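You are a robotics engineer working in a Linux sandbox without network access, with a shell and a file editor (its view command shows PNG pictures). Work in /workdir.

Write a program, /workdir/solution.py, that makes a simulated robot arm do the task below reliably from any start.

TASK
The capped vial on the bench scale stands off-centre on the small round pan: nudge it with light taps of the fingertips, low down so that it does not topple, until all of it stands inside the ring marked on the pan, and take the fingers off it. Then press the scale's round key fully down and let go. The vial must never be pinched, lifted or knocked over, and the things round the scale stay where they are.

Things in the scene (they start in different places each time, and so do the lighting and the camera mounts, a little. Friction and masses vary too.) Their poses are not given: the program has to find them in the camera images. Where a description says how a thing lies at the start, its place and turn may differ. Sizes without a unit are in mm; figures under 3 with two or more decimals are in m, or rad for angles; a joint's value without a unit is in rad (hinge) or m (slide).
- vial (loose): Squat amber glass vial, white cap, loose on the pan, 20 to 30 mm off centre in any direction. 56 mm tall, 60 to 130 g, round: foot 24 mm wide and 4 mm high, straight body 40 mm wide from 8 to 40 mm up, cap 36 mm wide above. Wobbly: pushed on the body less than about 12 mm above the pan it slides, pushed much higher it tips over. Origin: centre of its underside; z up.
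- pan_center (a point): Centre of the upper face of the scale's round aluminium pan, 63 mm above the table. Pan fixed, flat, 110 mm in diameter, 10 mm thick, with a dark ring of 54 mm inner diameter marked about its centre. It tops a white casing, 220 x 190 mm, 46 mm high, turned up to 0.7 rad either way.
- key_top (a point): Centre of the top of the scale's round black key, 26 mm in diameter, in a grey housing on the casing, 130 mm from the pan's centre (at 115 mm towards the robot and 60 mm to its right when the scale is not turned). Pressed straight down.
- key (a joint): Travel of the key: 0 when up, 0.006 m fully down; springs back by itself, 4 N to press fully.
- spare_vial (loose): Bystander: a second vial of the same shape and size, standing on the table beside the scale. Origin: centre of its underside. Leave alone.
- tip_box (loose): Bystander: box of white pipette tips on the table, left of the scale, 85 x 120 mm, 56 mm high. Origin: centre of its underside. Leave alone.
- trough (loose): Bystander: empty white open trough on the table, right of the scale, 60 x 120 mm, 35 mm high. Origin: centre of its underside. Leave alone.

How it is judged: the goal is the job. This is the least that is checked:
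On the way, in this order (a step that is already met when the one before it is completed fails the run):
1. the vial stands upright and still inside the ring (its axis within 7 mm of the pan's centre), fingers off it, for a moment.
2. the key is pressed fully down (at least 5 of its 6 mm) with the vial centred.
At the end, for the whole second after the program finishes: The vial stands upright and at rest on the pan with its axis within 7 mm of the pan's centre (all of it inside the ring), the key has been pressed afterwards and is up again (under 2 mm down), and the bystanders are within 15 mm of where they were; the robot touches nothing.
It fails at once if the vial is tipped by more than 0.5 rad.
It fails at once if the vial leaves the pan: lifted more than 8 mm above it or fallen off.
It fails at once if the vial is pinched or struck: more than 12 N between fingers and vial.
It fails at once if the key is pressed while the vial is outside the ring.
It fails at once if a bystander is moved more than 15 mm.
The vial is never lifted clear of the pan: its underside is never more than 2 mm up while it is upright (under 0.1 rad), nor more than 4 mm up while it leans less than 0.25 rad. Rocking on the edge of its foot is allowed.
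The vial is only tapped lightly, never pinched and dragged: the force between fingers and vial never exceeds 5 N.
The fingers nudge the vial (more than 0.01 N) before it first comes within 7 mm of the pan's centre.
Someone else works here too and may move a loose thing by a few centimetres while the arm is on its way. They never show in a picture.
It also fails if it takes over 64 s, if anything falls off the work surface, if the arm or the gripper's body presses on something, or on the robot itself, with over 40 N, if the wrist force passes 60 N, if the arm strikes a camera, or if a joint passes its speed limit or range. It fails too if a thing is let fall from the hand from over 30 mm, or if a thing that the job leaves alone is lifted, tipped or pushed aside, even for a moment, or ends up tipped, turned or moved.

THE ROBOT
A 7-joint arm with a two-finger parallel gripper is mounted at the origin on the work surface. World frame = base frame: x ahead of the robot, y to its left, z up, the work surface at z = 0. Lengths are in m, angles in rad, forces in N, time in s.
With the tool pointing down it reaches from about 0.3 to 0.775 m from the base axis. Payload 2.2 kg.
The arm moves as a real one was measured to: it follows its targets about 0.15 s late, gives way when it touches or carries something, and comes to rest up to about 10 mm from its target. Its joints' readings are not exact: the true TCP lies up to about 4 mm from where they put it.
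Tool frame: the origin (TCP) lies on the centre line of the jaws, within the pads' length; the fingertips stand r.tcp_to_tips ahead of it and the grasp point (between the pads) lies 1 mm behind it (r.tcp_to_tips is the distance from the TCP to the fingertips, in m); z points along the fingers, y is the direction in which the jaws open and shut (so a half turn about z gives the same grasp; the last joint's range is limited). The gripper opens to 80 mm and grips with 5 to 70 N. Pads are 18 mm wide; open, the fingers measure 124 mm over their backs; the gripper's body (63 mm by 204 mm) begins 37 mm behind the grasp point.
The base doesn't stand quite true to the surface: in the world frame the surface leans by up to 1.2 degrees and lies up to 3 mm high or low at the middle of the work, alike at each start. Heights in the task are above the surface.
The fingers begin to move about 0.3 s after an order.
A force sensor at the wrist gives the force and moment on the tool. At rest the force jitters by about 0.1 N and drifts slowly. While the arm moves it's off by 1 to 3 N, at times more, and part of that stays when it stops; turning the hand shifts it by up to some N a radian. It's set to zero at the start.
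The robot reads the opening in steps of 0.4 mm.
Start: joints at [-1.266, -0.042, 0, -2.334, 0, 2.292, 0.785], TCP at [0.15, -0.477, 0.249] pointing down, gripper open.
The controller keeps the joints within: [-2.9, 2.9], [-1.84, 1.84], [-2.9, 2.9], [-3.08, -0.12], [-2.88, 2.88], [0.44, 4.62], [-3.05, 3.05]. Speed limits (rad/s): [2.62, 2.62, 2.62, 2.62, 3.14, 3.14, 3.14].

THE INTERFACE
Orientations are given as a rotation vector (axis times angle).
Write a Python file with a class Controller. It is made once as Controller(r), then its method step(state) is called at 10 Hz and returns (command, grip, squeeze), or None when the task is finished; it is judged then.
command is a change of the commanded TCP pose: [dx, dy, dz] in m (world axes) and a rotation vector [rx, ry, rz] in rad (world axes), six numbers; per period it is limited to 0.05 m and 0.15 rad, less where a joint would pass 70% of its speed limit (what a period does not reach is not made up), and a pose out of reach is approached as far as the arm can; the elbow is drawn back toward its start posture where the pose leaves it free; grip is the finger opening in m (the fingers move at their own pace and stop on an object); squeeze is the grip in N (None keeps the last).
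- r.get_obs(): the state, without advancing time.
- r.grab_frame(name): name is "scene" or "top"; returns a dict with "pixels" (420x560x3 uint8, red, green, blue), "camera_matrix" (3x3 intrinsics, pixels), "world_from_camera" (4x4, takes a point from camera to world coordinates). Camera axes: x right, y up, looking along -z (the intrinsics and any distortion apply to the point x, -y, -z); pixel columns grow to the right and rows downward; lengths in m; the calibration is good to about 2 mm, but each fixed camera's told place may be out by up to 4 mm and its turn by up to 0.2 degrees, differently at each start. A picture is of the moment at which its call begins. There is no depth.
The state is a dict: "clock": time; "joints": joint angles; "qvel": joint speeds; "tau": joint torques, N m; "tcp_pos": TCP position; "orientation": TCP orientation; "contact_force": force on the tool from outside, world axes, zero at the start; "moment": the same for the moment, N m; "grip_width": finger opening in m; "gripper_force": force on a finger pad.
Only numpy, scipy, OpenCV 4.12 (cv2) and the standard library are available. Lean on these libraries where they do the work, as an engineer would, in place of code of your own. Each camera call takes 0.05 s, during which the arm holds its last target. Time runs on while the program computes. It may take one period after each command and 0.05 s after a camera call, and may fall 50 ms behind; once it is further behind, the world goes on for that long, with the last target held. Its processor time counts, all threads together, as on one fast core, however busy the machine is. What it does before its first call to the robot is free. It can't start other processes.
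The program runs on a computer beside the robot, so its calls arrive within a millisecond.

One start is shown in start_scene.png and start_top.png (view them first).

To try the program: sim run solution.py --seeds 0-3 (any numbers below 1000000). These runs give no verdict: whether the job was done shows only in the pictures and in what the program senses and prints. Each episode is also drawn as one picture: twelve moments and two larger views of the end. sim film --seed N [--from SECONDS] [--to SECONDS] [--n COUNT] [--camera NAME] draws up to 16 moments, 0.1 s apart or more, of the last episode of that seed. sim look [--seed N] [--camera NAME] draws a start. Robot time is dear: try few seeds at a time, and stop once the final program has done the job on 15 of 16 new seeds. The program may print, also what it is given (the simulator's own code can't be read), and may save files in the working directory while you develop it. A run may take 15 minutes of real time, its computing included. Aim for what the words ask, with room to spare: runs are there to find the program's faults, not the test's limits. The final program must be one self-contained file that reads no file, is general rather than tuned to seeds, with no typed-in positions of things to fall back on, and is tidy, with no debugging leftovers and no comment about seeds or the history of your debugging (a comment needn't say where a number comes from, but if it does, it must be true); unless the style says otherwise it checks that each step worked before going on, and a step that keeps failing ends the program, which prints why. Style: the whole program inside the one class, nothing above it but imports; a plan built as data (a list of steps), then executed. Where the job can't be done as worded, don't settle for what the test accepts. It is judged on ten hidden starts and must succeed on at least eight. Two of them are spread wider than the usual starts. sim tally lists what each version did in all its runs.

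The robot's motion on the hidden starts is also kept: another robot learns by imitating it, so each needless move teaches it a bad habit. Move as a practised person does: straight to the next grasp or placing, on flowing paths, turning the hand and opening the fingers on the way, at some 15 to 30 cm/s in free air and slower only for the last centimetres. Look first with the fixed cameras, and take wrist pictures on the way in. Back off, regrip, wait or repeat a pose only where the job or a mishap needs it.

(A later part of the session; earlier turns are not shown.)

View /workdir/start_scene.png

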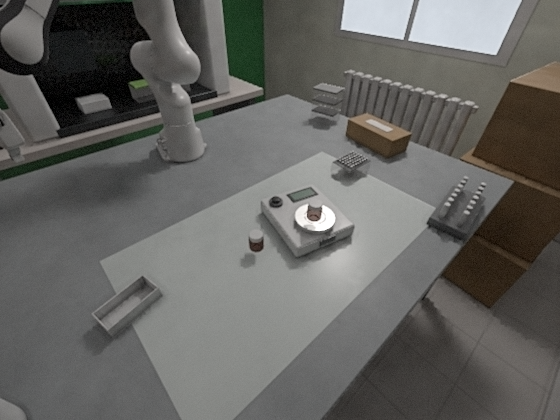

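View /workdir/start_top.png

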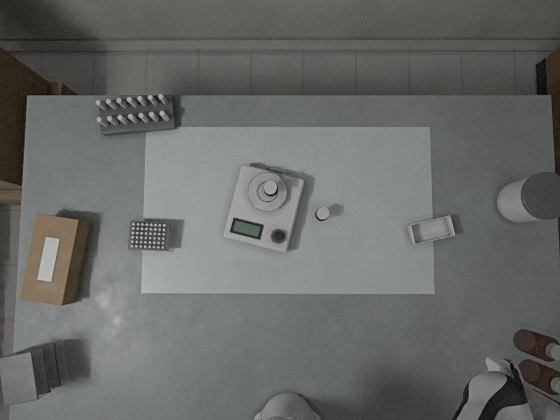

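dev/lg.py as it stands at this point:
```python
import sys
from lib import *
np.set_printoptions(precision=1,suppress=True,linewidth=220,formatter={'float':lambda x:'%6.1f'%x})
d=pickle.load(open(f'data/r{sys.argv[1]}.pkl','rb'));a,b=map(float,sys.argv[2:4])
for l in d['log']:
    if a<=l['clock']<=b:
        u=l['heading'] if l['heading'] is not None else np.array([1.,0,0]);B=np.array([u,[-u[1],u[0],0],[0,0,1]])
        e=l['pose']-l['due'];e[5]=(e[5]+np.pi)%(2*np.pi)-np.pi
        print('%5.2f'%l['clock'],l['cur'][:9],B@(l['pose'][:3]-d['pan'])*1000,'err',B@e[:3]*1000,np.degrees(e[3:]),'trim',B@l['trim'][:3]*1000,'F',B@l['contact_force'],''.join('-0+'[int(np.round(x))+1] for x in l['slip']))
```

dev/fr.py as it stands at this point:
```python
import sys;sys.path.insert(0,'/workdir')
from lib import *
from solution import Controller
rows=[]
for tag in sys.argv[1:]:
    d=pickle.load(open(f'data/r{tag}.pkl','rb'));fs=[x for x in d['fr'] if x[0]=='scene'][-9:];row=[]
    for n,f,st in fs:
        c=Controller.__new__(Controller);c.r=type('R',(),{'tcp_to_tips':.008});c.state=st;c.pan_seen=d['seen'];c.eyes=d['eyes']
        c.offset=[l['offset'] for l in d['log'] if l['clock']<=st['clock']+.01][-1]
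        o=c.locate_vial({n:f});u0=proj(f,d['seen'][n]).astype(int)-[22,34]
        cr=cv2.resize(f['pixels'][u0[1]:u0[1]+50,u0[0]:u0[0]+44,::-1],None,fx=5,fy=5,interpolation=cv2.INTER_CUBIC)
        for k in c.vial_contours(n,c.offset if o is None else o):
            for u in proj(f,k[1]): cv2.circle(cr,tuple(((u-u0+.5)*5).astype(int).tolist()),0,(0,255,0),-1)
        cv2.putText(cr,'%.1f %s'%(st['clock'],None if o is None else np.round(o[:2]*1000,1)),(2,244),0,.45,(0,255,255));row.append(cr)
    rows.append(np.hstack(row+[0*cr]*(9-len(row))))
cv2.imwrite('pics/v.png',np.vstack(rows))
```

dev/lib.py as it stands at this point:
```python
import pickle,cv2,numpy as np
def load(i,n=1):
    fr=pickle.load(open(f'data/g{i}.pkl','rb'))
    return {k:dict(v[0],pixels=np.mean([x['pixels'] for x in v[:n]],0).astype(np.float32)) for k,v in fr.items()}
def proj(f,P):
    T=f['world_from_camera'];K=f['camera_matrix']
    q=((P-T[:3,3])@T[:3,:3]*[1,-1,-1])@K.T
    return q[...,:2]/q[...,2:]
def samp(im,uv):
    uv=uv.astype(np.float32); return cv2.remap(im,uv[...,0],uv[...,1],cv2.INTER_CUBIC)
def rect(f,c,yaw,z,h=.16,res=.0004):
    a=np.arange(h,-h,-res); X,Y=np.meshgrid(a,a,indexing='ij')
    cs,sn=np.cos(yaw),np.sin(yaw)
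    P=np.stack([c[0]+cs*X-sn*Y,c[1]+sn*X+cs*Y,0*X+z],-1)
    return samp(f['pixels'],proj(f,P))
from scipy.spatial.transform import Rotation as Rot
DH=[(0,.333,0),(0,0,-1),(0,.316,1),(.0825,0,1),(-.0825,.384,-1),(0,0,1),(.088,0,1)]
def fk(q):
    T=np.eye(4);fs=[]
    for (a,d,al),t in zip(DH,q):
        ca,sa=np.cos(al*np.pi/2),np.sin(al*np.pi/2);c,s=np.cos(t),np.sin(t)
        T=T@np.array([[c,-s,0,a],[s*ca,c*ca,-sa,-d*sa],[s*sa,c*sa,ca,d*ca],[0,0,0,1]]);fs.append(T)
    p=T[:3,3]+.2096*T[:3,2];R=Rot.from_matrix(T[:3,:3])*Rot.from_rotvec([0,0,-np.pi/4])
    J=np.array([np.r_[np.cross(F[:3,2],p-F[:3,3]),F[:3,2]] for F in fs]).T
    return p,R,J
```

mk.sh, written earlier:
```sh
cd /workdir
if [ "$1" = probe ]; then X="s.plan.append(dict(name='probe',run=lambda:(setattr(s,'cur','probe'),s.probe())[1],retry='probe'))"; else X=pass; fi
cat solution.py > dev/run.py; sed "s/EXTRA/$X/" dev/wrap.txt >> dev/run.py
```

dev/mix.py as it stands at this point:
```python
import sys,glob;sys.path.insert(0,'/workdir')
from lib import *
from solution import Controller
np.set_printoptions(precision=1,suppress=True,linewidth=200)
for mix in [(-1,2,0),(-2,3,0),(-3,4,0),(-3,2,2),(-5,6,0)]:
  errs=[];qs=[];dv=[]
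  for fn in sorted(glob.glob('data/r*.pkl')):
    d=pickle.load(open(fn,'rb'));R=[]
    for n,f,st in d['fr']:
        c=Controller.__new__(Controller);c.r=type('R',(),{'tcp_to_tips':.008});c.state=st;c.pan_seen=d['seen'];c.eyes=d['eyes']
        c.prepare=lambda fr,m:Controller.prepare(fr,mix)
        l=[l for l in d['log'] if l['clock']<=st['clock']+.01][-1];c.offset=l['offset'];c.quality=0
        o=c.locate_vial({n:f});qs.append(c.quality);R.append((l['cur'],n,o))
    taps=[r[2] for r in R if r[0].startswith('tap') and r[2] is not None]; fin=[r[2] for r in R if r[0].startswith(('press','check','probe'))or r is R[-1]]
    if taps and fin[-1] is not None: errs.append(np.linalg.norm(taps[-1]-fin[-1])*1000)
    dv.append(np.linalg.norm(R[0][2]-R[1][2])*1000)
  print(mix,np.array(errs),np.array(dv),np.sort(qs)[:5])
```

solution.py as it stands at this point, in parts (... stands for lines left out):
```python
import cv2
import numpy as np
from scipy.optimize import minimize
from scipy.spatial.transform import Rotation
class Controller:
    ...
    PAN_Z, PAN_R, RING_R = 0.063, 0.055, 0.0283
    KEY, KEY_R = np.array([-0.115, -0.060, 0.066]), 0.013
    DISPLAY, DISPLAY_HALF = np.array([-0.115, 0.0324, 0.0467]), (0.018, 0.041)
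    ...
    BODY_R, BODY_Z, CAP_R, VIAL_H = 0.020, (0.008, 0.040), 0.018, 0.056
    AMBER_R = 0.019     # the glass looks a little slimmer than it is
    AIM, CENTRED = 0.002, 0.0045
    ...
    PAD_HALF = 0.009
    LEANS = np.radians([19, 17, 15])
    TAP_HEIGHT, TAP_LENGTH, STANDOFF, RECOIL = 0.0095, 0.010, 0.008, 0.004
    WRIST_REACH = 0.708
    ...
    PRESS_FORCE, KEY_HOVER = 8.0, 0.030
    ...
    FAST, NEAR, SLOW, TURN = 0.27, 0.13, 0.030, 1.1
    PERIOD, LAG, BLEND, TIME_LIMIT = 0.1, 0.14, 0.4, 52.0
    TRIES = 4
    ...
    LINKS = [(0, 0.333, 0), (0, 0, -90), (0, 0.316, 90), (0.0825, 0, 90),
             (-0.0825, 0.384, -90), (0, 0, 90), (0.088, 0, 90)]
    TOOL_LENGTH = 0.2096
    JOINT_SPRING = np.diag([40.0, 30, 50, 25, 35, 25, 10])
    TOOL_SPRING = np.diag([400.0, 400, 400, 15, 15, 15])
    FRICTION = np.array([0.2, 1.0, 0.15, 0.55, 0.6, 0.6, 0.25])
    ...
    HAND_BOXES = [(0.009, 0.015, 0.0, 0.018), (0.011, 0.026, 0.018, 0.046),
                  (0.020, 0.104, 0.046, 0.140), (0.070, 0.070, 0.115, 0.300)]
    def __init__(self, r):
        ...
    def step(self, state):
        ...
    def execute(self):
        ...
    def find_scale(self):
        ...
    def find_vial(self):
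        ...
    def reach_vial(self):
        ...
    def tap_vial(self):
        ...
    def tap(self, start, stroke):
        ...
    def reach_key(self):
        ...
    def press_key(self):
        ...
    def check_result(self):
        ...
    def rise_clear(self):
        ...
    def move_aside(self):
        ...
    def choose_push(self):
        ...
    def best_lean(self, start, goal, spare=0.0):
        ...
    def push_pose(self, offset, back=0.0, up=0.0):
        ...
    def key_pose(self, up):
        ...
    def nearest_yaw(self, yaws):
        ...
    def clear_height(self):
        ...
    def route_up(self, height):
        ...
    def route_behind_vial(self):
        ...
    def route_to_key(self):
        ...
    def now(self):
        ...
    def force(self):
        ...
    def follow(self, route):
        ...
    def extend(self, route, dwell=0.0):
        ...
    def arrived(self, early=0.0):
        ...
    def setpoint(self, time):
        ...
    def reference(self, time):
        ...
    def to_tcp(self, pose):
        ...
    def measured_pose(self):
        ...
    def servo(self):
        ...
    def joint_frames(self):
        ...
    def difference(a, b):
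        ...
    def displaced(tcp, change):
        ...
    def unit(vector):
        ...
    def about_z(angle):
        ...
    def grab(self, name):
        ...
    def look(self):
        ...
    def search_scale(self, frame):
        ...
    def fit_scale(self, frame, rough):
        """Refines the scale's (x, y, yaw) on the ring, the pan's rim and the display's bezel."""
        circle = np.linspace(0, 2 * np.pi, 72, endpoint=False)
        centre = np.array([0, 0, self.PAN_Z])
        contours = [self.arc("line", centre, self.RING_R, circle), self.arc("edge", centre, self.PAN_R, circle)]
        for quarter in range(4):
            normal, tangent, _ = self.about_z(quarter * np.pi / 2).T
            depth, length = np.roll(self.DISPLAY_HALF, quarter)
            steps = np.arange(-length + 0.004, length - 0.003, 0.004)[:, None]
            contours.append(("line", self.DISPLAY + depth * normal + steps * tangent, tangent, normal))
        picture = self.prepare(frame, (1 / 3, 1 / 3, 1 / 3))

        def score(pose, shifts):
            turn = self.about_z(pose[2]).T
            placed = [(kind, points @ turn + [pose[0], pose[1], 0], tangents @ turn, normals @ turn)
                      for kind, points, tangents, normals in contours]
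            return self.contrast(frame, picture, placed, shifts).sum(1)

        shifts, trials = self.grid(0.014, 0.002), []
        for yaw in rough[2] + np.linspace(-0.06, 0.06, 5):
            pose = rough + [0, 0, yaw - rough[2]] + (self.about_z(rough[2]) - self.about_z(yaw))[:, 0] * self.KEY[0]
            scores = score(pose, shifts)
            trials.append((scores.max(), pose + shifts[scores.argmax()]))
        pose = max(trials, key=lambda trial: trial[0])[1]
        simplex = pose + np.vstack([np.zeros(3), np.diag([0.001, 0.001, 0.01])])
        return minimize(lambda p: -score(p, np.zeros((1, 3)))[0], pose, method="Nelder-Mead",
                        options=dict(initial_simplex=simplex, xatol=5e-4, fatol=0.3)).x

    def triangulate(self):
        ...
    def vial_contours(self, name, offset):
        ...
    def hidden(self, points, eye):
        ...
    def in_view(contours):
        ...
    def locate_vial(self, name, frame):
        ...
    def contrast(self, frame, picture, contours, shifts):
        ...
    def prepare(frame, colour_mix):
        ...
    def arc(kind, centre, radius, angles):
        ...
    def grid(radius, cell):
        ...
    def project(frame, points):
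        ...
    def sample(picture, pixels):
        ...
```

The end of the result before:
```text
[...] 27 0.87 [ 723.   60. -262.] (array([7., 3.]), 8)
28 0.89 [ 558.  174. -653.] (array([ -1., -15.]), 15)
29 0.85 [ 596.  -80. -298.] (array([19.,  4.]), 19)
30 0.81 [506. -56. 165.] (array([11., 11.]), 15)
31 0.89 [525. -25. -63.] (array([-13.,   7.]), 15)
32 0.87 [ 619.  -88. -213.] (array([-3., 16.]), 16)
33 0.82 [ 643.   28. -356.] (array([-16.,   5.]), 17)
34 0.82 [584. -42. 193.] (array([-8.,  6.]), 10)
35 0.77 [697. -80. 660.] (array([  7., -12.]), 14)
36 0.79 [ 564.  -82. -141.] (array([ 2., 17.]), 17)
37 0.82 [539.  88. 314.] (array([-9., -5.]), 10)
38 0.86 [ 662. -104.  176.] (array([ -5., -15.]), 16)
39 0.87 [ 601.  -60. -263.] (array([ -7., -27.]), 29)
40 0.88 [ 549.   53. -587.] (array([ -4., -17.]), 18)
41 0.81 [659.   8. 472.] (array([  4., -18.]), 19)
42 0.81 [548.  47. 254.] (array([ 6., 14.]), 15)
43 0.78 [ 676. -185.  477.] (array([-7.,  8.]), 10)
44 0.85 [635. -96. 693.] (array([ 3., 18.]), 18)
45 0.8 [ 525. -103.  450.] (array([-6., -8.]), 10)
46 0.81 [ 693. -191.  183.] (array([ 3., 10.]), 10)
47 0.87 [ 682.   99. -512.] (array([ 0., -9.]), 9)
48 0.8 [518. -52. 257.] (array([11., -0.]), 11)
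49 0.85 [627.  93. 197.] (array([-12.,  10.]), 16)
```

```bash
cd /workdir; sh dev/mk.sh; for s in 27 24 15 29; do sim run dev/run.py --seeds $s; done
```

```text
seed 27: ran (17.92 s, 0.17 s of it while the program computed)
  peaks (forces smoothed over 0.04 s; joint_speed as a share of its limit): {'wrist_N': 12.69, 'joint_speed': 0.56}
  printed:
    Done: key pressed, vial 0.7 mm from the centre.
    0.1fh(top):7.0,3.0 q2.1 | 0.1fh:6.5,3.0 q2.3 | 2.6rb:6.5,3.0 q2.3 | 3.0rb:6.5,3.0 q2.3 | 3.3rb:6.0,3.0 q2.4 | 3.7rb:None q0.0 | 7.0rb:2.0,12.0 q2.4 | 7.4rb:2.5,12.0 q2.5 | 7.7rb:2.5,11.5 q2.5 | 8.1rb:2.5,12.0 q2.5 | 8.4rb:2.5,12.5 q2.6 | 8.8rb:2.5,12.0 q2.5 | 9.1rb:2.5,12.0 q2.5 | 9.5rb:2.5,12.0 q2.4 | 9.8rb:3.0,11.5 q2.3 | 10.2rb:3.5,11.0 q2.2 | 11.2te:1.0,7.0 q1.8 | 12.5te:-1.0,-0.5 q1.8 | 13.7ra:0.0,0.5 q2.3 | 14.0ra:-0.5,0.5 q2.4 | 16.6ct:-0.5,0.5 q2.4
    shift [0.1 0.3 0. ] tag 706_74 T 16.6 lean 19.0
seed 27 drawn, picture: /workdir/pics/film_23_27.png
1 run
seed 24: ran (12.38 s, 0.18 s of it while the program computed)
  peaks (forces smoothed over 0.04 s; joint_speed as a share of its limit): {'wrist_N': 13.49, 'joint_speed': 0.63}
  printed:
    Done: key pressed, vial 1.0 mm from the centre.
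    0.1fh(top):9.5,9.0 q2.5 | 0.1fh:10.5,10.0 q3.0 | 2.4rb:9.5,9.5 q3.0 | 2.8rb:9.5,9.5 q3.0 | 3.1rb:9.5,9.5 q3.0 | 3.5rb:9.5,9.5 q3.0 | 3.8rb:9.5,9.0 q2.8 | 4.2rb:10.0,9.0 q2.6 | 5.2te:6.5,6.0 q2.3 | 6.8te:0.0,0.5 q2.1 | 8.0ra:0.5,0.0 q3.0 | 8.3ra:0.5,0.0 q3.0 | 8.5ra:1.0,0.0 q3.0 | 11.1ct:1.0,0.0 q3.0
    shift [-0.8 -0.7  1.5] tag 684_8 T 11.1 lean 19.0
seed 24 drawn, picture: /workdir/pics/film_24_24.png
1 run
seed 15: ran (12.04 s, 0.14 s of it while the program computed)
  peaks (forces smoothed over 0.04 s; joint_speed as a share of its limit): {'wrist_N': 14.32, 'joint_speed': 0.55}
  printed:
    Done: key pressed, vial 4.5 mm from the centre.
    0.1fh(top):13.0,-10.0 q1.9 | 0.1fh:15.0,-13.0 q2.0 | 2.6rb:13.5,-10.5 q2.1 | 2.9rb:14.0,-10.5 q2.0 | 3.3rb:13.5,-10.5 q2.0 | 3.6rb:13.5,-10.5 q2.0 | 7.7ra:-3.5,-1.5 q2.1 | 7.9ra:-4.5,0.0 q2.2 | 8.2ra:-4.5,0.0 q2.2 | 10.7ct:-4.5,0.0 q2.3
    shift [0. 0. 0.] tag 650_133 T 10.7 lean 19.0
seed 15 drawn, picture: /workdir/pics/film_25_15.png
1 run
seed 29: ran (11.6 s, 0.25 s of it while the program computed)
  peaks (forces smoothed over 0.04 s; joint_speed as a share of its limit): {'wrist_N': 14.19, 'joint_speed': 0.61}
  printed:
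    Done: key pressed, vial 1.5 mm from the centre.
    0.1fh(top):17.5,2.5 q2.2 | 0.1fh:19.5,1.0 q2.5 | 2.1rb:18.0,2.5 q2.5 | 2.5rb:18.5,2.0 q2.5 | 2.8rb:18.0,2.5 q2.5 | 3.1rb:17.5,3.0 q2.6 | 7.4ra:1.5,0.0 q2.5 | 7.7ra:2.0,-0.5 q2.5 | 10.3ct:1.5,0.0 q2.5
    shift [0. 0. 0.] tag 598_-64 T 10.3 lean 19.0
seed 29 drawn, picture: /workdir/pics/film_26_29.png
1 run
```

```bash
cd /workdir; python3 dev/lg.py 706_74 3.2 12.6 | cut -c1-170; echo;python3 dev/lg.py 684_8 3.6 7.2| cut -c1-170; echo; python3 dev/lg.py 650_133 3.6 7| cut -c1-170; python3 dev/fr.py 706_74 684_8 650_133 2>&1 | tail -1
```

View /workdir/pics/film_23_27.png

```text
 3.27 reach beh [ -67.8   51.7   98.0] err [   3.9    8.6    5.4] [   0.5   -1.2    0.3] trim [  -0.8   -0.8   -0.3] F [   0.8   -0.2   -2.1] ++++--+
 3.42 reach beh [ -51.5   18.2   91.2] err [   5.0    9.6    4.3] [   0.4   -1.0    0.3] trim [  -1.0   -1.0   -0.4] F [   2.0   -1.3   -1.3] ++++--+
 3.52 reach beh [ -46.7    5.4   82.2] err [   3.3    9.8    3.1] [  -0.0   -0.7    0.2] trim [  -1.2   -1.5   -0.6] F [  -0.7   -0.2    0.3] 0+++++-
 3.62 reach beh [ -45.5   -2.6   67.8] err [   1.5    4.7    0.4] [  -0.5   -0.7    0.2] trim [  -1.4   -1.9   -0.7] F [  -0.2   -0.1   -1.5] -+++++-
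 3.77 reach beh [ -47.7   -3.9   43.7] err [  -3.4    3.5   -4.4] [  -1.1   -0.2   -0.5] trim [  -1.4   -2.1   -0.7] F [  -1.3    0.3   -0.4] -+++++-
 3.88 reach beh [ -46.7   -4.1   32.7] err [  -4.3    3.3   -2.6] [  -1.1   -0.1   -0.7] trim [  -1.2   -2.3   -0.4] F [   0.9    0.2   -0.7] -+++++-
 3.98 reach beh [ -44.1   -3.4   21.3] err [  -3.4    4.1   -2.4] [  -1.0    0.2   -0.7] trim [  -0.9   -2.5   -0.2] F [  -0.4    0.5   -1.5] -+++++-
 4.08 tap the v [ -42.2   -3.0   12.4] err [  -3.1    4.4   -3.7] [  -0.7    0.5   -0.7] trim [  -0.5   -3.0    0.0] F [   0.5    0.8   -0.7] -+++++-
 4.17 tap the v [ -40.9   -3.6    8.2] err [  -2.9    3.8   -4.1] [  -0.3    0.6   -0.7] trim [  -0.1   -3.6    0.6] F [  -0.5   -0.0   -0.4] 0+++++-
 4.28 tap the v [ -38.7   -4.6    7.4] err [  -1.8    2.8   -2.1] [  -0.0    0.6   -0.6] trim [   0.4   -4.2    1.2] F [   0.3    0.7    0.2] 0++-++-
 4.38 tap the v [ -35.9   -5.6    7.3] err [  -0.3    1.8   -0.2] [   0.1    0.6   -0.5] trim [   0.7   -4.6    1.5] F [   0.8   -0.0   -0.3] +0+-++0
 4.47 tap the v [ -32.8   -7.2    7.1] err [   0.9    0.2    0.4] [   0.1    0.5   -0.3] trim [   0.7   -4.9    1.6] F [   0.3   -0.3   -0.6] +-+-+++
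 4.58 tap the v [ -29.1   -9.2    6.9] err [   1.8   -1.7    0.3] [   0.0    0.3   -0.1] trim [   0.6   -4.9    1.5] F [   1.0    0.2    0.7] +-+-+++
 4.67 tap the v [ -25.8  -10.7    6.9] err [   2.1   -3.2    0.3] [  -0.1    0.2    0.1] trim [   0.3   -4.6    1.5] F [   0.0   -0.5   -0.1] +-+-+++
 4.78 tap the v [ -23.6  -11.2    6.8] err [   1.6   -3.7    0.3] [  -0.2    0.1    0.1] trim [   0.0   -4.1    1.4] F [   0.1   -0.1   -0.3] +-+-+++
 4.88 tap the v [ -22.5  -10.9    6.8] err [   0.9   -3.5    0.3] [  -0.3    0.0    0.1] trim [  -0.2   -3.5    1.4] F [   0.8   -0.2    0.3] +-+-+++
 4.97 tap the v [ -22.6  -10.2    6.9] err [   0.4   -2.7    0.3] [  -0.3    0.0   -0.1] trim [  -0.4   -2.9    1.3] F [   0.4   -0.4   -0.3] 0-+-+++
 5.08 tap the v [ -23.2   -9.2    6.9] err [  -0.2   -1.8    0.3] [  -0.3   -0.0   -0.3] trim [  -0.5   -2.4    1.3] F [   0.0   -0.0   -0.3] 0-+-+++
 5.17 tap the v [ -23.8   -8.4    6.8] err [  -0.8   -0.9    0.2] [  -0.3   -0.0   -0.5] trim [  -0.4   -2.1    1.2] F [  -0.0    0.2    0.1] 0-+-++0
 5.28 tap the v [ -24.4   -7.7    6.8] err [  -1.0   -0.3    0.2] [  -0.3   -0.1   -0.6] trim [  -0.3   -2.0    1.2] F [   0.7   -0.1   -0.2] --+0++-
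 5.38 tap the v [ -25.9   -7.2    6.6] err [  -1.1    0.2    0.0] [  -0.3   -0.1   -0.3] trim [  -0.1   -1.9    1.1] F [   0.1   -0.2    0.0] -0+0+0-
 5.47 tap the v [ -27.7   -6.7    6.2] err [  -1.6    0.8   -0.4] [  -0.3   -0.1   -0.1] trim [   0.1   -2.0    1.1] F [  -0.2    0.3   -0.7] --+0++-
 5.58 tap the v [ -28.1   -6.6    6.0] err [  -1.9    0.9   -0.5] [  -0.3   -0.1    0.1] trim [   0.3   -2.1    1.2] F [  -0.2    0.1   -0.2] 0-+-++0
 5.67 tap the v [ -26.0   -7.1    6.2] err [  -1.1    0.3   -0.4] [  -0.2   -0.1    0.1] trim [   0.6   -2.2    1.3] F [  -0.6   -0.5    0.1] +-+-+++
 5.78 tap the v [ -21.9   -8.0    6.5] err [   0.4   -0.5   -0.0] [  -0.2   -0.1    0.3] trim [   0.8   -2.3    1.4] F [  -0.4   -0.0   -0.2] +-+-+++
 5.88 tap the v [ -18.1   -8.5    6.7] err [   1.6   -1.1    0.2] [  -0.3   -0.1    0.5] trim [   0.7   -2.2    1.4] F [   0.1   -0.1   -0.4] +-+-+++
 5.97 tap the v [ -16.5   -8.5    6.7] err [   2.0   -1.1    0.1] [  -0.4   -0.1    0.6] trim [   0.5   -2.0    1.3] F [   0.4   -0.2   -0.3] +-+-+++
 6.08 reach beh [  10.1   15.7    6.7] err [  -1.5   -0.2    0.2] [  -0.5   -0.1    0.5] trim [  -1.1    1.5    1.3] F [  -0.3   -0.7   -0.0] +-+-+++
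 6.17 reach beh [  11.3   15.8    6.9] err [  -0.3   -0.1    0.3] [  -0.4   -0.1    0.3] trim [  -0.8    1.5    1.3] F [   0.3   -0.2   -0.4] +-+-+++
 6.28 reach beh [  12.2   16.0    7.0] err [   0.6    0.1    0.4] [  -0.4   -0.2    0.1] trim [  -0.8    1.6    1.2] F [   0.2   -0.0   -0.1] 0-+0+0+
 6.38 reach beh [  13.4   16.6    7.5] err [   1.1    0.3    0.5] [  -0.4   -0.2   -0.0] trim [  -0.8    1.5    1.2] F [  -0.3   -0.1   -0.3] --0++-0
 6.47 reach beh [  15.9   18.8    9.6] err [   1.2    1.0    0.3] [  -0.6   -0.5   -0.2] trim [  -1.0    1.5    1.1] F [  -0.1   -0.2   -1.3] --0++-0
 6.58 reach beh [  18.8   22.5   15.1] err [   1.0    2.8   -0.5] [  -0.7   -0.9   -0.3] trim [  -1.0    1.4    1.1] F [  -0.8   -0.3   -0.8] --+++-+
 6.67 reach beh [  20.4   25.0   25.1] err [   0.7    4.0   -1.4] [  -0.8   -1.1   -0.3] trim [  -1.1    1.3    1.1] F [   0.7   -0.3   -1.0] --+0+-+
 6.78 reach beh [  21.1   26.0   38.7] err [   0.1    4.3   -0.7] [  -0.7   -1.1   -0.2] trim [  -1.1    1.1    1.2] F [   0.8   -0.4   -0.5] --+0+-+
 6.88 reach beh [  21.8   26.2   53.4] err [  -0.4    3.8    1.2] [  -0.8   -1.1    0.0] trim [  -1.1    0.9    1.2] F [   0.5    1.1   -1.0] --+0+-+
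 6.97 reach beh [  23.1   26.1   67.3] err [  -0.3    3.0    2.2] [  -0.8   -1.0    0.2] trim [  -1.1    0.7    1.2] F [   0.1   -0.3    0.2] --+0---
 7.12 reach beh [  23.7   25.7   83.6] err [  -0.2    1.9    2.2] [  -0.6   -0.9   -0.5] trim [  -1.1    0.6    1.1] F [   0.7   -0.4    1.8] 0-+0---
 7.22 reach beh [  22.7   25.1   88.0] err [   0.9    1.8    2.5] [   0.0   -0.8   -1.6] trim [  -1.1    0.6    1.0] F [   1.6   -0.4    1.0] +-+0-0-
 7.33 reach beh [  18.9   23.8   88.6] err [   0.7    1.4    2.6] [   0.4   -0.6   -2.4] trim [  -1.1    0.6    1.0] F [  -0.1   -0.3    0.0] +-+0-0-
 7.47 reach beh [  11.0   20.4   87.5] err [  -1.6   -0.5    1.5] [   0.7   -0.0   -3.6] trim [  -1.1    0.5    0.9] F [  -1.2   -1.3    1.0] +0++---
 7.58 reach beh [   8.1   19.1   86.9] err [  -0.7   -0.8    0.9] [   0.7    0.2   -4.0] trim [  -1.1    0.5    0.9] F [  -0.5   -0.3    0.7] ++++---
 7.67 reach beh [   4.8   17.6   86.5] err [  -0.3   -1.3    0.5] [   0.7    0.4   -3.3] trim [  -1.1    0.6    0.9] F [  -0.5   -0.1    0.3] ++++---
 7.83 reach beh [  -0.9   15.3   85.9] err [  -0.4   -2.0   -0.1] [   0.8    0.7   -3.7] trim [  -1.1    0.6    0.9] F [  -0.7   -0.3   -0.7] ++++---
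 7.92 reach beh [  -3.5   14.3   85.6] err [   0.8   -2.1   -0.4] [   0.9    0.8   -4.0] trim [  -1.0    0.6    0.9] F [  -0.8    0.9    0.4] ++++---
 8.03 reach beh [  -7.5   12.8   85.4] err [   0.5   -2.5   -0.6] [   0.8    0.9   -3.4] trim [  -1.1    0.7    0.9] F [  -2.4   -0.4    1.1] ++++---
 8.18 reach beh [ -13.9   10.6   85.1] err [  -0.3   -3.2   -0.9] [   0.8    0.9   -3.8] trim [  -1.1    0.7    0.9] F [  -1.5    0.7    0.6] ++++---
 8.28 reach beh [ -16.5   10.0   85.1] err [   0.9   -2.8   -0.9] [   0.9    0.8   -4.0] trim [  -1.1    0.8    0.9] F [  -1.3    0.9   -0.7] ++++---
 8.38 reach beh [ -20.3    9.1   85.3] err [   0.8   -2.7   -0.7] [   0.8    0.7   -3.4] trim [  -1.1    0.8    0.9] F [  -1.1    0.0   -0.8] ++++---
 8.53 reach beh [ -27.2    7.3   85.7] err [  -0.5   -3.0   -0.3] [   0.9    0.4   -3.7] trim [  -1.1    0.9    0.9] F [  -1.3   -0.4   -0.6] ++++---
 8.62 reach beh [ -30.1    6.7   86.0] err [   0.3   -2.5    0.0] [   1.0    0.3   -4.0] trim [  -1.1    0.9    0.9] F [  -0.5    0.7    0.1] ++++---
 8.72 reach beh [ -34.0    5.9   86.4] err [   0.1   -2.4    0.4] [   1.0   -0.0   -3.3] trim [  -1.1    1.0    0.9] F [   0.4   -1.4    0.6] ++++---
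 8.88 reach beh [ -41.5    4.1   86.9] err [  -1.7   -2.6    0.9] [   1.2   -0.4   -3.6] trim [  -1.1    1.0    0.9] F [  -2.0   -0.9   -1.0] ++++---
 8.97 reach beh [ -44.6    3.7   86.8] err [  -1.1   -2.0    0.8] [   1.4   -0.6   -3.8] trim [  -1.0    1.1    0.9] F [  -1.7   -2.8   -0.8] ++++---
 9.07 reach beh [ -48.6    2.7   86.5] err [  -1.3   -2.0    0.5] [   1.5   -0.7   -3.2] trim [  -1.0    1.1    0.9] F [  -1.5   -1.3    0.3] ++++---
 9.22 reach beh [ -55.3    0.8   86.0] err [  -2.4   -2.4    0.0] [   1.7   -0.8   -3.5] trim [  -1.0    1.2    0.9] F [  -1.8   -1.4   -1.4] ++++---
 9.32 reach beh [ -57.9    0.1   86.0] err [  -1.3   -2.1   -0.0] [   1.8   -0.8   -3.7] trim [  -1.0    1.2    0.9] F [  -1.7   -2.4   -0.8] ++++---
 9.43 reach beh [ -61.6   -1.0   85.7] err [  -1.3   -2.2   -0.2] [   1.7   -0.7   -3.1] trim [  -0.9    1.3    0.9] F [  -2.1   -2.4    0.9] ++++---
 9.57 reach beh [ -65.7   -2.7   81.1] err [  -2.5   -2.8    1.5] [   1.8   -0.8   -2.2] trim [  -0.9    1.4    0.9] F [  -0.5   -3.1    0.0] ++-+-0-
 9.68 reach beh [ -63.9   -3.1   72.1] err [  -1.8   -3.1    3.5] [   1.6   -0.7   -0.8] trim [  -0.7    1.5    0.8] F [  -1.1   -2.5   -0.8] ++-+-++
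 9.78 reach beh [ -59.5   -4.5   56.3] err [   0.8   -4.5    0.5] [   1.3   -0.2   -0.2] trim [  -0.7    1.7    0.7] F [   0.0   -3.5   -0.4] ++-+-++
 9.93 reach beh [ -56.0   -5.0   33.9] err [   1.5   -5.0   -2.6] [   1.2    0.1    0.3] trim [  -0.8    1.9    0.7] F [   0.2   -2.0   -0.8] ++-+-++
10.03 reach beh [ -54.9   -4.6   24.3] err [   0.9   -4.6   -0.4] [   1.2    0.0    0.5] trim [  -0.9    2.3    0.9] F [  -1.7   -1.3    0.2] ++-+-++
10.12 tap the v [ -53.1   -4.0   15.1] err [   1.1   -4.0   -1.5] [   0.9   -0.0    0.6] trim [  -1.0    2.8    1.0] F [  -1.5   -1.6   -1.7] ++-+-++
10.28 tap the v [ -51.2   -1.7    8.3] err [   1.3   -1.7   -2.8] [   0.1   -0.3    0.7] trim [  -1.2    3.3    1.3] F [  -1.1   -1.9   -0.5] ++-+-++
10.38 tap the v [ -50.1   -0.3    8.0] err [   1.3   -0.3   -0.6] [  -0.3   -0.5    0.6] trim [  -1.4    3.6    1.8] F [  -0.8   -1.4   -0.2] 0+-+-++
10.47 tap the v [ -48.2    1.1    7.9] err [   2.2    1.1    1.0] [  -0.6   -0.7    0.5] trim [  -1.6    3.6    1.9] F [  -0.8   -2.1   -0.4] -0--0++
10.57 tap the v [ -46.4    2.4    8.0] err [   2.2    2.4    1.5] [  -0.7   -0.8    0.3] trim [  -1.9    3.5    1.7] F [  -1.2   -2.0   -0.8] ----0+0
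10.68 tap the v [ -44.5    3.4    7.6] err [   1.3    3.4    1.1] [  -0.5   -0.7    0.1] trim [  -2.2    3.1    1.5] F [  -0.5   -1.7   -0.3] --0-++0
10.78 tap the v [ -42.2    4.2    7.0] err [   0.7    4.2    0.5] [  -0.2   -0.6    0.2] trim [  -2.4    2.7    1.4] F [  -1.2   -1.6    0.3] --0-++-
10.88 tap the v [ -39.6    4.4    6.5] err [   0.3    4.4   -0.0] [   0.1   -0.4    0.3] trim [  -2.5    2.0    1.3] F [  -0.4   -1.4    0.1] --0-++-
10.97 tap the v [ -37.5    4.2    6.5] err [  -0.2    4.2   -0.1] [   0.4   -0.2    0.5] trim [  -2.6    1.3    1.3] F [  -1.0   -1.8   -0.2] --0-++-
11.07 tap the v [ -36.1    3.5    6.5] err [  -0.3    3.5   -0.0] [   0.7   -0.1    0.4] trim [  -2.5    0.6    1.3] F [  -1.2   -2.3    0.0] --0-++0
11.18 tap the v [ -35.7    2.4    6.5] err [  -0.2    2.4   -0.1] [   0.8   -0.1    0.3] trim [  -2.5    0.0    1.3] F [  -0.5   -2.3   -0.1] --0-+++
11.32 tap the v [ -36.4    0.7    6.5] err [  -0.8    0.7   -0.1] [   0.6   -0.1    0.2] trim [  -2.5   -0.3    1.3] F [  -0.6   -1.9   -0.0] 0---0++
11.43 tap the v [ -36.7    0.1    6.6] err [  -1.1    0.1   -0.0] [   0.4   -0.1    0.3] trim [  -2.3   -0.4    1.4] F [  -0.8   -2.1   -0.2] 0--00++
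11.53 tap the v [ -36.9   -0.2    6.7] err [  -0.9   -0.2    0.1] [   0.3   -0.1    0.2] trim [  -2.2   -0.4    1.4] F [  -0.6   -2.0   -0.3] +0-++-+
11.62 tap the v [ -37.7   -0.6    6.8] err [  -0.3   -0.6    0.3] [   0.2   -0.1    0.2] trim [  -2.0   -0.4    1.3] F [  -0.3   -2.7   -0.3] ++-++-+
11.72 tap the v [ -39.0   -1.3    6.9] err [   0.2   -1.3    0.3] [   0.2   -0.1    0.1] trim [  -2.0   -0.3    1.3] F [  -0.7   -1.6    0.1] ++-++-+
11.82 tap the v [ -39.5   -1.6    7.0] err [   0.1   -1.6    0.4] [   0.2   -0.1   -0.1] trim [  -2.0   -0.1    1.2] F [  -1.2   -2.0    0.1] 00-0+0+
11.93 tap the v [ -38.4   -1.2    7.1] err [   0.1   -1.2    0.5] [   0.2   -0.1   -0.2] trim [  -2.0    0.2    1.2] F [  -1.4   -2.1   -0.1] ----++0
12.03 tap the v [ -35.7    0.1    7.1] err [   0.4    0.1    0.5] [   0.1   -0.1   -0.3] trim [  -2.0    0.3    1.1] F [  -1.9   -1.8   -0.1] ----0+-
12.12 tap the v [ -32.6    1.4    6.8] err [   0.5    1.4    0.2] [   0.1   -0.2   -0.0] trim [  -2.1    0.3    1.0] F [  -0.9   -1.9    0.2] ----0+-
12.22 tap the v [ -29.9    2.0    6.5] err [   0.6    2.0   -0.1] [   0.1   -0.2    0.2] trim [  -2.1    0.1    1.0] F [  -0.9   -2.1    0.3] ----0+-
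12.32 tap the v [ -28.4    2.0    6.4] err [   0.6    2.0   -0.2] [   0.1   -0.2    0.3] trim [  -2.2   -0.2    1.0] F [  -0.7   -1.7   -0.1] ----++-
12.43 reach abo [ -28.1    1.4    6.5] err [   0.6    1.4   -0.0] [   0.3   -0.2    0.3] trim [  -2.3   -0.6    1.0] F [  -1.0   -1.7   -0.2] ----++-
12.57 reach abo [ -28.2    0.6    6.6] err [   0.5    0.6    0.0] [   0.5   -0.1    0.1] trim [  -2.4   -0.8    1.0] F [  -0.6   -1.6   -0.2] ----++0

 3.68 reach beh [ -54.6   -5.0   71.0] err [   6.8   -5.0    2.1] [   1.0   -0.8   -1.1] trim [  -1.1    1.7   -0.7] F [  -1.3   -1.0    0.2] ++-+--0
 3.78 reach beh [ -53.7   -1.7   53.8] err [   6.0   -1.7   -2.2] [   0.7   -0.4   -0.7] trim [  -1.4    1.9   -0.8] F [  -0.8    1.1   -0.5] ++-+--+
 3.93 reach beh [ -51.7    1.1   32.6] err [   5.3    1.1   -4.1] [   0.4   -0.4   -0.9] trim [  -1.7    1.9   -0.6] F [  -0.4    0.4   -0.6] ++-+--+
 4.03 reach beh [ -50.8    1.3   23.9] err [   4.4    1.3   -0.9] [   0.2   -0.5   -0.9] trim [  -2.1    1.9   -0.3] F [  -0.4    1.3   -0.5] ++-+--+
 4.13 tap the v [ -49.6    1.9   14.9] err [   4.1    1.9   -1.7] [  -0.3   -0.6   -0.9] trim [  -2.6    1.7   -0.2] F [  -0.3    0.4    0.1] ++-0-++
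 4.28 tap the v [ -47.9    1.7    7.1] err [   4.0    1.7   -4.1] [  -0.9   -0.3   -0.7] trim [  -3.2    1.4    0.2] F [  -0.4    0.8   -0.1] 0+---+0
 4.38 tap the v [ -47.3    1.6    6.3] err [   3.5    1.6   -2.3] [  -0.9   -0.2   -0.5] trim [  -3.8    1.2    0.9] F [  -0.6    0.4    0.7] -00-0+0
 4.48 tap the v [ -46.5    1.6    5.7] err [   3.2    1.6   -1.3] [  -0.6    0.0   -0.3] trim [  -4.3    1.0    1.3] F [  -0.2    1.1   -0.3] --0-0+0
 4.58 tap the v [ -46.5    1.9    5.8] err [   1.5    1.9   -0.8] [  -0.0    0.1    0.0] trim [  -4.8    0.7    1.5] F [  -0.1    0.6   -0.2] --+-0+0
 4.68 tap the v [ -45.8    2.8    6.9] err [  -0.5    2.8    0.3] [   0.3    0.1    0.1] trim [  -5.0    0.4    1.6] F [  -0.5    0.5    0.3] --+-0+0
 4.78 tap the v [ -44.2    3.1    7.2] err [  -1.9    3.1    0.6] [   0.5    0.1   -0.0] trim [  -4.9    0.0    1.5] F [  -0.2    1.2    0.3] --+--++
 4.88 tap the v [ -42.1    2.8    6.7] err [  -2.8    2.8    0.2] [   0.4    0.0   -0.2] trim [  -4.6   -0.5    1.4] F [   0.1    0.7   -0.2] --+--++
 4.98 tap the v [ -39.9    2.2    6.3] err [  -3.2    2.2   -0.3] [   0.2   -0.0   -0.2] trim [  -4.2   -1.0    1.4] F [  -1.0    1.2    0.5] --+--++
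 5.08 tap the v [ -38.0    1.5    6.3] err [  -2.6    1.5   -0.2] [  -0.0   -0.1   -0.2] trim [  -3.6   -1.3    1.5] F [  -0.4    0.8   -0.1] --+--++
 5.18 tap the v [ -36.6    0.8    6.7] err [  -1.4    0.8    0.1] [  -0.1   -0.2   -0.3] trim [  -3.2   -1.6    1.5] F [  -0.0    0.9   -0.4] --+--++
 5.33 tap the v [ -35.1    0.2    7.1] err [   0.2    0.2    0.6] [  -0.1   -0.2   -0.2] trim [  -3.1   -1.7    1.5] F [  -0.2    1.4   -0.3] --+--++
 5.43 tap the v [ -34.5    0.1    7.3] err [   0.8    0.1    0.7] [  -0.0   -0.2   -0.1] trim [  -3.1   -1.7    1.4] F [  -0.2    1.0   -0.2] -0++-00
 5.53 tap the v [ -34.2   -0.0    7.1] err [   1.5   -0.0    0.5] [   0.1   -0.1   -0.0] trim [  -3.2   -1.7    1.3] F [  -0.2    0.9   -0.6] 0+++0-0
 5.63 tap the v [ -34.4   -0.4    7.2] err [   2.9   -0.4    0.6] [   0.4   -0.0    0.1] trim [  -3.5   -1.7    1.2] F [  -0.4    1.3   -0.2] 0+++0-0
 5.73 tap the v [ -35.9   -1.0    8.0] err [   3.6   -1.0    1.5] [   0.5   -0.1    0.1] trim [  -3.9   -1.6    1.1] F [   0.4    1.4    0.2] ++++0-0
 5.83 tap the v [ -37.6   -1.6    8.9] err [   2.9   -1.6    2.3] [   0.6   -0.2    0.1] trim [  -4.5   -1.5    0.8] F [  -0.9    1.1   -0.2] +++0000
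 5.93 tap the v [ -38.0   -2.1    9.0] err [   2.0   -2.1    2.4] [   0.4   -0.3    0.1] trim [  -5.0   -1.2    0.4] F [  -0.2    0.7    0.0] 0-+--+0
 6.03 tap the v [ -37.4   -1.5    8.8] err [   0.7   -1.5    2.3] [   0.2   -0.3    0.1] trim [  -5.3   -0.9    0.1] F [  -0.6    1.1    0.5] --0--+0
 6.13 tap the v [ -35.7   -0.3    7.5] err [  -0.5   -0.3    0.9] [  -0.0   -0.3    0.1] trim [  -5.4   -0.7   -0.3] F [   0.4    1.0   -0.1] --0--+0
 6.23 tap the v [ -33.6    1.2    5.5] err [  -1.3    1.2   -1.1] [  -0.1   -0.3    0.1] trim [  -5.3   -0.6   -0.4] F [  -2.1   -0.9    3.6] --0--+0
 6.33 tap the v [ -32.8    1.2    6.3] err [  -3.2    1.2   -0.3] [   0.0   -0.4    0.2] trim [  -5.1   -0.8   -0.2] F [  -0.3    0.9    0.0] --0--+0
 6.43 tap the v [ -30.1    1.8    6.0] err [  -2.0    1.8   -0.6] [  -0.0   -0.3    0.2] trim [  -4.6   -1.0   -0.2] F [  -0.2    1.3    0.5] --0--+0
 6.53 tap the v [ -28.9    1.9    6.0] err [  -1.1    1.9   -0.8] [   0.1   -0.3    0.1] trim [  -4.2   -1.3   -0.1] F [  -0.6    1.4   -0.0] --0--+0
 6.63 tap the v [ -28.1    1.3    6.5] err [  -0.3    1.3   -1.0] [   0.2   -0.2    0.0] trim [  -4.0   -1.7    0.0] F [  -0.6    1.4   -0.0] --0--++
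 6.73 reach abo [ -27.8    0.6    7.2] err [   0.0    0.6   -0.8] [   0.3   -0.2   -0.1] trim [  -4.0   -1.9    0.2] F [  -0.2    0.9    0.2] --0--++
 6.88 reach abo [ -27.5   -0.1    7.8] err [   0.3   -0.1   -0.2] [   0.3   -0.2   -0.2] trim [  -4.0   -1.9    0.3] F [  -0.3    1.5   -0.2] --0--++
 6.98 reach abo [ -27.4   -0.4    8.0] err [   0.4   -0.4   -0.1] [   0.3   -0.2   -0.2] trim [  -4.0   -1.9    0.4] F [  -0.5    1.2    0.3] 00++0-+
 7.08 reach abo [ -27.8   -0.5    8.2] err [   0.8   -0.5   -0.3] [   0.3   -0.2   -0.2] trim [  -4.1   -1.9    0.4] F [  -0.2    1.0   -0.2] 0+++0-0
 7.18 reach abo [ -30.3   -0.3   10.5] err [   1.1   -0.4   -0.3] [   0.4   -0.5   -0.2] trim [  -4.2   -1.8    0.4] F [  -0.0    2.0   -0.5] +0++0-0

 3.74 reach beh [ -61.7    1.7   59.5] err [   2.4    1.7   -0.2] [  -0.6   -0.6   -0.4] trim [  -1.9   -1.0   -0.8] F [   1.9    0.3    1.0] 0++++0-
 3.84 reach beh [ -63.9    3.3   45.4] err [  -1.6    3.3   -1.4] [  -0.8   -0.7   -0.5] trim [  -2.0   -1.1   -0.8] F [   0.2    0.2   -1.6] 0++++0-
 3.94 reach beh [ -63.5    4.8   30.7] err [  -3.0    4.8   -3.3] [  -0.7   -0.6   -0.6] trim [  -1.9   -1.2   -0.7] F [   0.2    1.4    0.2] 0+++++-
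 4.04 reach beh [ -61.8    4.9   18.2] err [  -3.1    4.9   -4.4] [  -0.5   -0.6   -0.6] trim [  -1.7   -1.6   -0.4] F [   0.1   -0.0   -0.0] 0+++++-
 4.14 tap the v [ -60.0    3.7   10.2] err [  -2.8    3.7   -5.3] [  -0.2   -0.5   -0.5] trim [  -1.3   -2.2    0.1] F [   0.7    1.6   -0.1] 0++0++-
 4.24 tap the v [ -57.9    2.3    6.8] err [  -1.8    2.3   -5.2] [  -0.0   -0.4   -0.4] trim [  -0.9   -2.8    0.9] F [   0.7    0.2   -0.7] +++-++-
 4.34 tap the v [ -55.8    0.7    6.0] err [  -0.7    0.7   -3.3] [   0.0   -0.2   -0.3] trim [  -0.6   -3.1    1.7] F [  -0.3    0.4    0.1] +0+-++-
 4.44 tap the v [ -53.8   -0.8    5.2] err [   0.0   -0.8   -2.1] [  -0.0   -0.1   -0.3] trim [  -0.5   -3.2    2.2] F [   0.1    0.4    0.1] +-+-++0
 4.54 tap the v [ -52.1   -2.3    5.3] err [  -0.2   -2.3   -1.3] [  -0.1   -0.1   -0.2] trim [  -0.5   -3.1    2.5] F [   0.4    0.6   -0.6] +-+-++0
 4.64 tap the v [ -50.3   -3.7    6.5] err [  -1.1   -3.7   -0.1] [  -0.1   -0.1   -0.2] trim [  -0.5   -2.8    2.7] F [  -0.0   -0.0    0.2] +-+-+++
 4.74 tap the v [ -47.3   -3.8    7.5] err [  -1.2   -3.8    0.9] [  -0.1    0.1   -0.3] trim [  -0.3   -2.2    2.8] F [  -0.3   -0.7   -0.0] 0-+-+++
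 4.84 tap the v [ -43.8   -3.0    8.0] err [  -0.7   -3.0    1.5] [  -0.2    0.4   -0.3] trim [  -0.1   -1.6    2.6] F [   0.2    0.3   -0.2] 0-+-+++
 4.94 tap the v [ -40.7   -2.1    8.1] err [  -0.5   -2.1    1.5] [  -0.3    0.5   -0.4] trim [   0.0   -1.1    2.4] F [  -0.5   -0.6    0.0] 0-+-+++
 5.04 tap the v [ -38.5   -1.3    7.9] err [  -0.4   -1.3    1.3] [  -0.3    0.5   -0.5] trim [   0.1   -0.8    2.1] F [   0.1    0.2    0.6] 0-+-+++
 5.14 tap the v [ -37.4   -0.4    7.9] err [  -0.1   -0.4    1.3] [  -0.3    0.4   -0.6] trim [   0.2   -0.5    1.9] F [   0.3    0.4    0.6] --+-++0
 5.24 tap the v [ -37.2    0.7    7.9] err [   0.0    0.7    1.3] [  -0.3    0.2   -0.4] trim [   0.2   -0.5    1.7] F [   0.0    0.1    0.5] --+-++-
 5.34 tap the v [ -37.4    1.7    7.6] err [  -0.2    1.7    1.1] [  -0.2    0.1   -0.1] trim [   0.2   -0.6    1.5] F [  -0.3    0.2    0.1] -0+0++-
 5.44 tap the v [ -38.1    2.3    7.2] err [  -0.5    2.3    0.7] [  -0.1    0.0    0.2] trim [   0.3   -0.8    1.3] F [   0.2    0.3    0.5] -++++0-
 5.54 tap the v [ -39.2    3.5    6.6] err [  -0.0    3.5    0.1] [  -0.2    0.0    0.3] trim [   0.3   -1.2    1.2] F [   0.3    0.5    0.4] -+0+00-
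 5.64 tap the v [ -40.4    4.2    6.5] err [   0.3    4.2   -0.1] [  -0.3   -0.0    0.3] trim [   0.4   -1.8    1.2] F [   0.5    0.0   -0.0] -+0+000
 5.74 tap the v [ -40.8    3.7    6.7] err [   0.4    3.7    0.1] [  -0.4   -0.1    0.3] trim [   0.3   -2.5    1.2] F [   0.1    0.3    0.2] 00+-+++
 5.84 tap the v [ -39.1    1.9    6.5] err [   1.0    1.9   -0.1] [  -0.3   -0.1    0.3] trim [   0.2   -3.1    1.2] F [   0.2    1.2   -0.5] 0-+-+++
 5.94 tap the v [ -36.8   -1.0    6.3] err [   0.9   -1.0   -0.3] [  -0.2   -0.2    0.4] trim [   0.1   -3.4    1.2] F [   0.2    0.6   -0.4] +-+-+++
 6.04 tap the v [ -34.1   -2.7    6.3] err [   0.6   -2.7   -0.3] [  -0.2   -0.3    0.5] trim [  -0.0   -3.2    1.3] F [   0.7   -0.3    0.3] +-+-+++
 6.14 tap the v [ -31.6   -3.1    6.4] err [   0.1   -3.1   -0.2] [  -0.2   -0.3    0.6] trim [  -0.1   -2.8    1.3] F [   0.4   -0.0    0.2] +-+-+++
 6.24 tap the v [ -29.6   -2.7    6.4] err [  -0.1   -2.7   -0.1] [  -0.3   -0.3    0.5] trim [  -0.2   -2.3    1.3] F [   0.1    0.1    0.8] +-+-+++
 6.34 tap the v [ -28.6   -1.7    6.6] err [  -0.0   -1.7   -0.0] [  -0.3   -0.3    0.4] trim [  -0.1   -1.8    1.4] F [   0.5   -0.0    0.1] +-+-+++
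 6.44 reach abo [ -28.5   -0.6    6.8] err [   0.0   -0.6    0.2] [  -0.3   -0.3    0.3] trim [  -0.1   -1.6    1.4] F [   0.3    0.4    0.4] +-+-+++
 6.54 reach abo [ -28.5    0.2    7.1] err [  -0.0    0.2    0.5] [  -0.3   -0.3    0.1] trim [  -0.1   -1.4    1.3] F [   0.3    0.2    0.2] +-+-+++
 6.64 reach abo [ -28.6    0.6    7.3] err [  -0.1    0.6    0.7] [  -0.2   -0.3   -0.0] trim [  -0.1   -1.5    1.2] F [   0.0    0.1   -0.0] 00+++-+
 6.74 reach abo [ -29.6    1.0    7.4] err [  -0.3    1.0    0.4] [  -0.3   -0.4   -0.1] trim [  -0.1   -1.6    1.1] F [   0.6    0.3   -0.2] 0+0++-0
 6.84 reach abo [ -33.1    1.3    9.2] err [  -1.0    1.3   -0.1] [  -0.4   -0.7   -0.3] trim [  -0.1   -1.7    1.1] F [   0.9    0.1   -0.4] --0++-0
 6.94 reach abo [ -38.0    0.7   14.5] err [  -2.2    0.7   -1.2] [  -0.4   -1.1   -0.4] trim [  -0.0   -1.8    1.1] F [   0.8    0.3   -0.6] --+++-+
TypeError: Controller.locate_vial() missing 1 required positional argument: 'frame'
```

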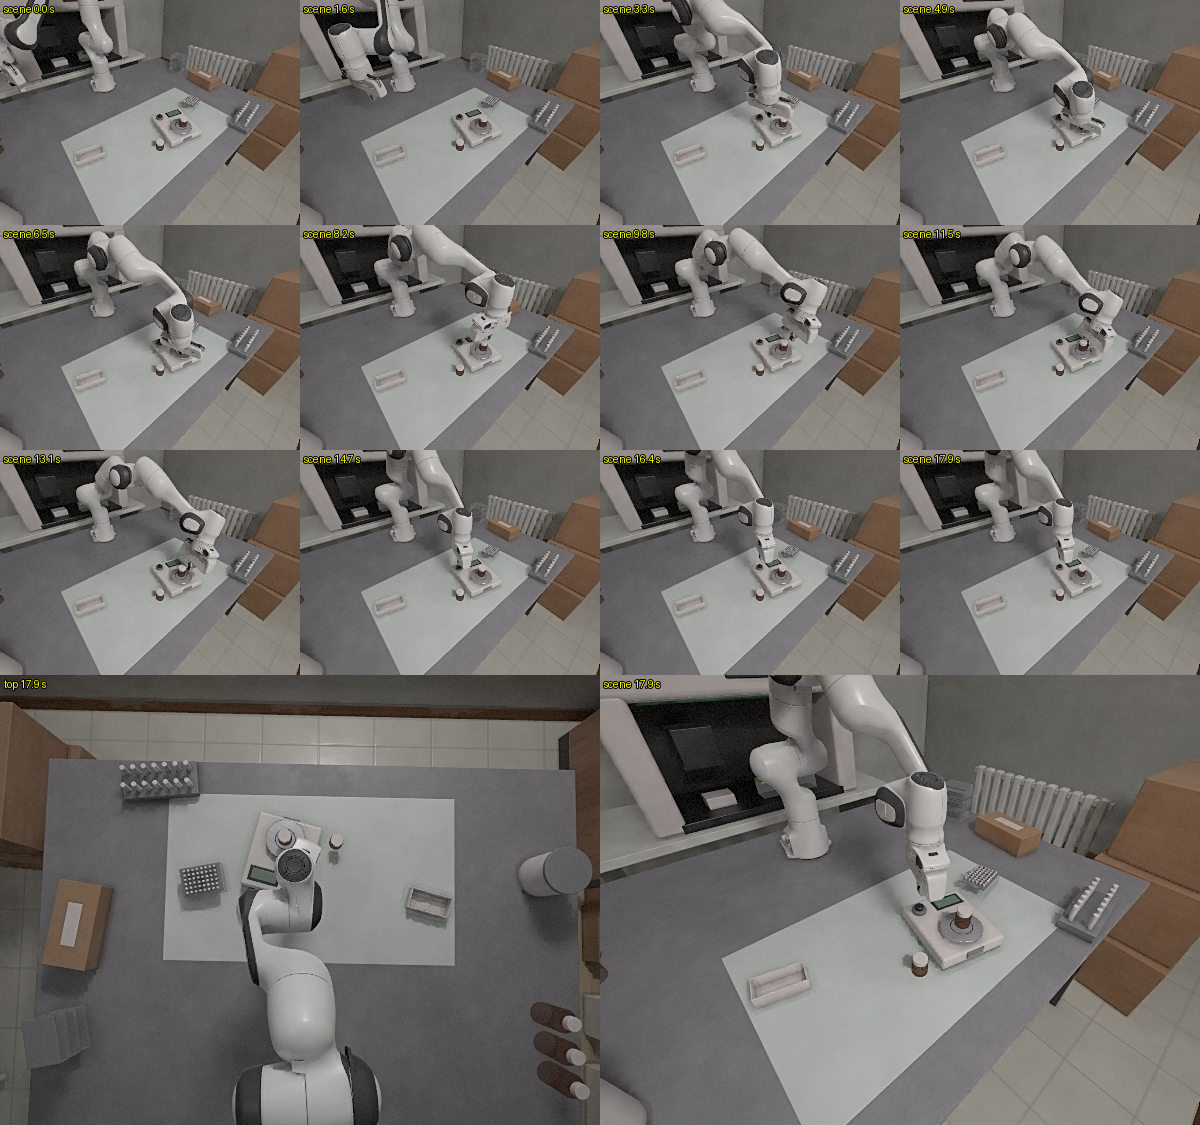

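```bash
cd /workdir; cat > dev/fit2.py <<'E'
import sys,glob;sys.path.insert(0,'/workdir')
from lib import *
src=open('/workdir/solution.py').read()
np.set_printoptions(precision=1,suppress=True,linewidth=200)
old='self.arc("edge", centre, self.PAN_R, circle)]'
far='self.arc("edge", centre, self.PAN_R, circle[np.cos(circle+rough[2]-np.arctan2(*(frame["world_from_camera"][:2,3]-rough[:2])[::-1]))<%s])]'
V={'base':src,'far.3':src.replace(old,far%.3),'far.6':src.replace(old,far%.6),'norim':src.replace(', '+old,']')}
D=[pickle.load(open(f,'rb')) for f in sorted(glob.glob('data/r*.pkl'))]
for k,t in V.items():
    g={};exec(t,g);C=g['Controller'];out=[]
    for d in D:
        fr={n:f for n,f,st in d['fr'][:2]};c=C.__new__(C);c.hidden=lambda p,e:np.zeros(len(p),bool);c.offset=None
        if 'rough' not in d: d['rough']=c.search_scale(fr['top'])[0]
        c.pan_seen={n:np.r_[c.fit_scale(f,d['rough'])[:2],.063] for n,f in fr.items()};c.eyes=d['eyes']
        out.append((c.locate_vial('scene',fr['scene'])-c.locate_vial('top',fr['top']))[:2]*1000)
    out=np.array(out);print(k,np.linalg.norm(out,axis=1),out.mean(0),np.sqrt((out**2).sum(1).mean()).round(2))
E
python3 dev/fit2.py
```

```text
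base [2.  2.8 2.5 1.1 1.4 3.6 1.  1.  1.6 1.1 1.4 0.7 0.7 0.5] [ 0.9 -0.1] 1.76
far.3 [1.5 1.4 1.8 2.1 0.5 3.2 0.7 0.5 1.1 1.1 1.1 0.7 0.5 1. ] [ 0.7 -0.2] 1.43
far.6 [2.  1.8 1.8 1.5 1.  2.5 0.5 0.5 1.6 1.1 1.1 0.7 0.5 1.5] [0.6 0. ] 1.43
norim [0.7 2.2 1.8 1.  0.  3.5 0.7 0.5 1.1 1.  0.5 0.  1.  1.4] [ 0.6 -0.5] 1.43
```

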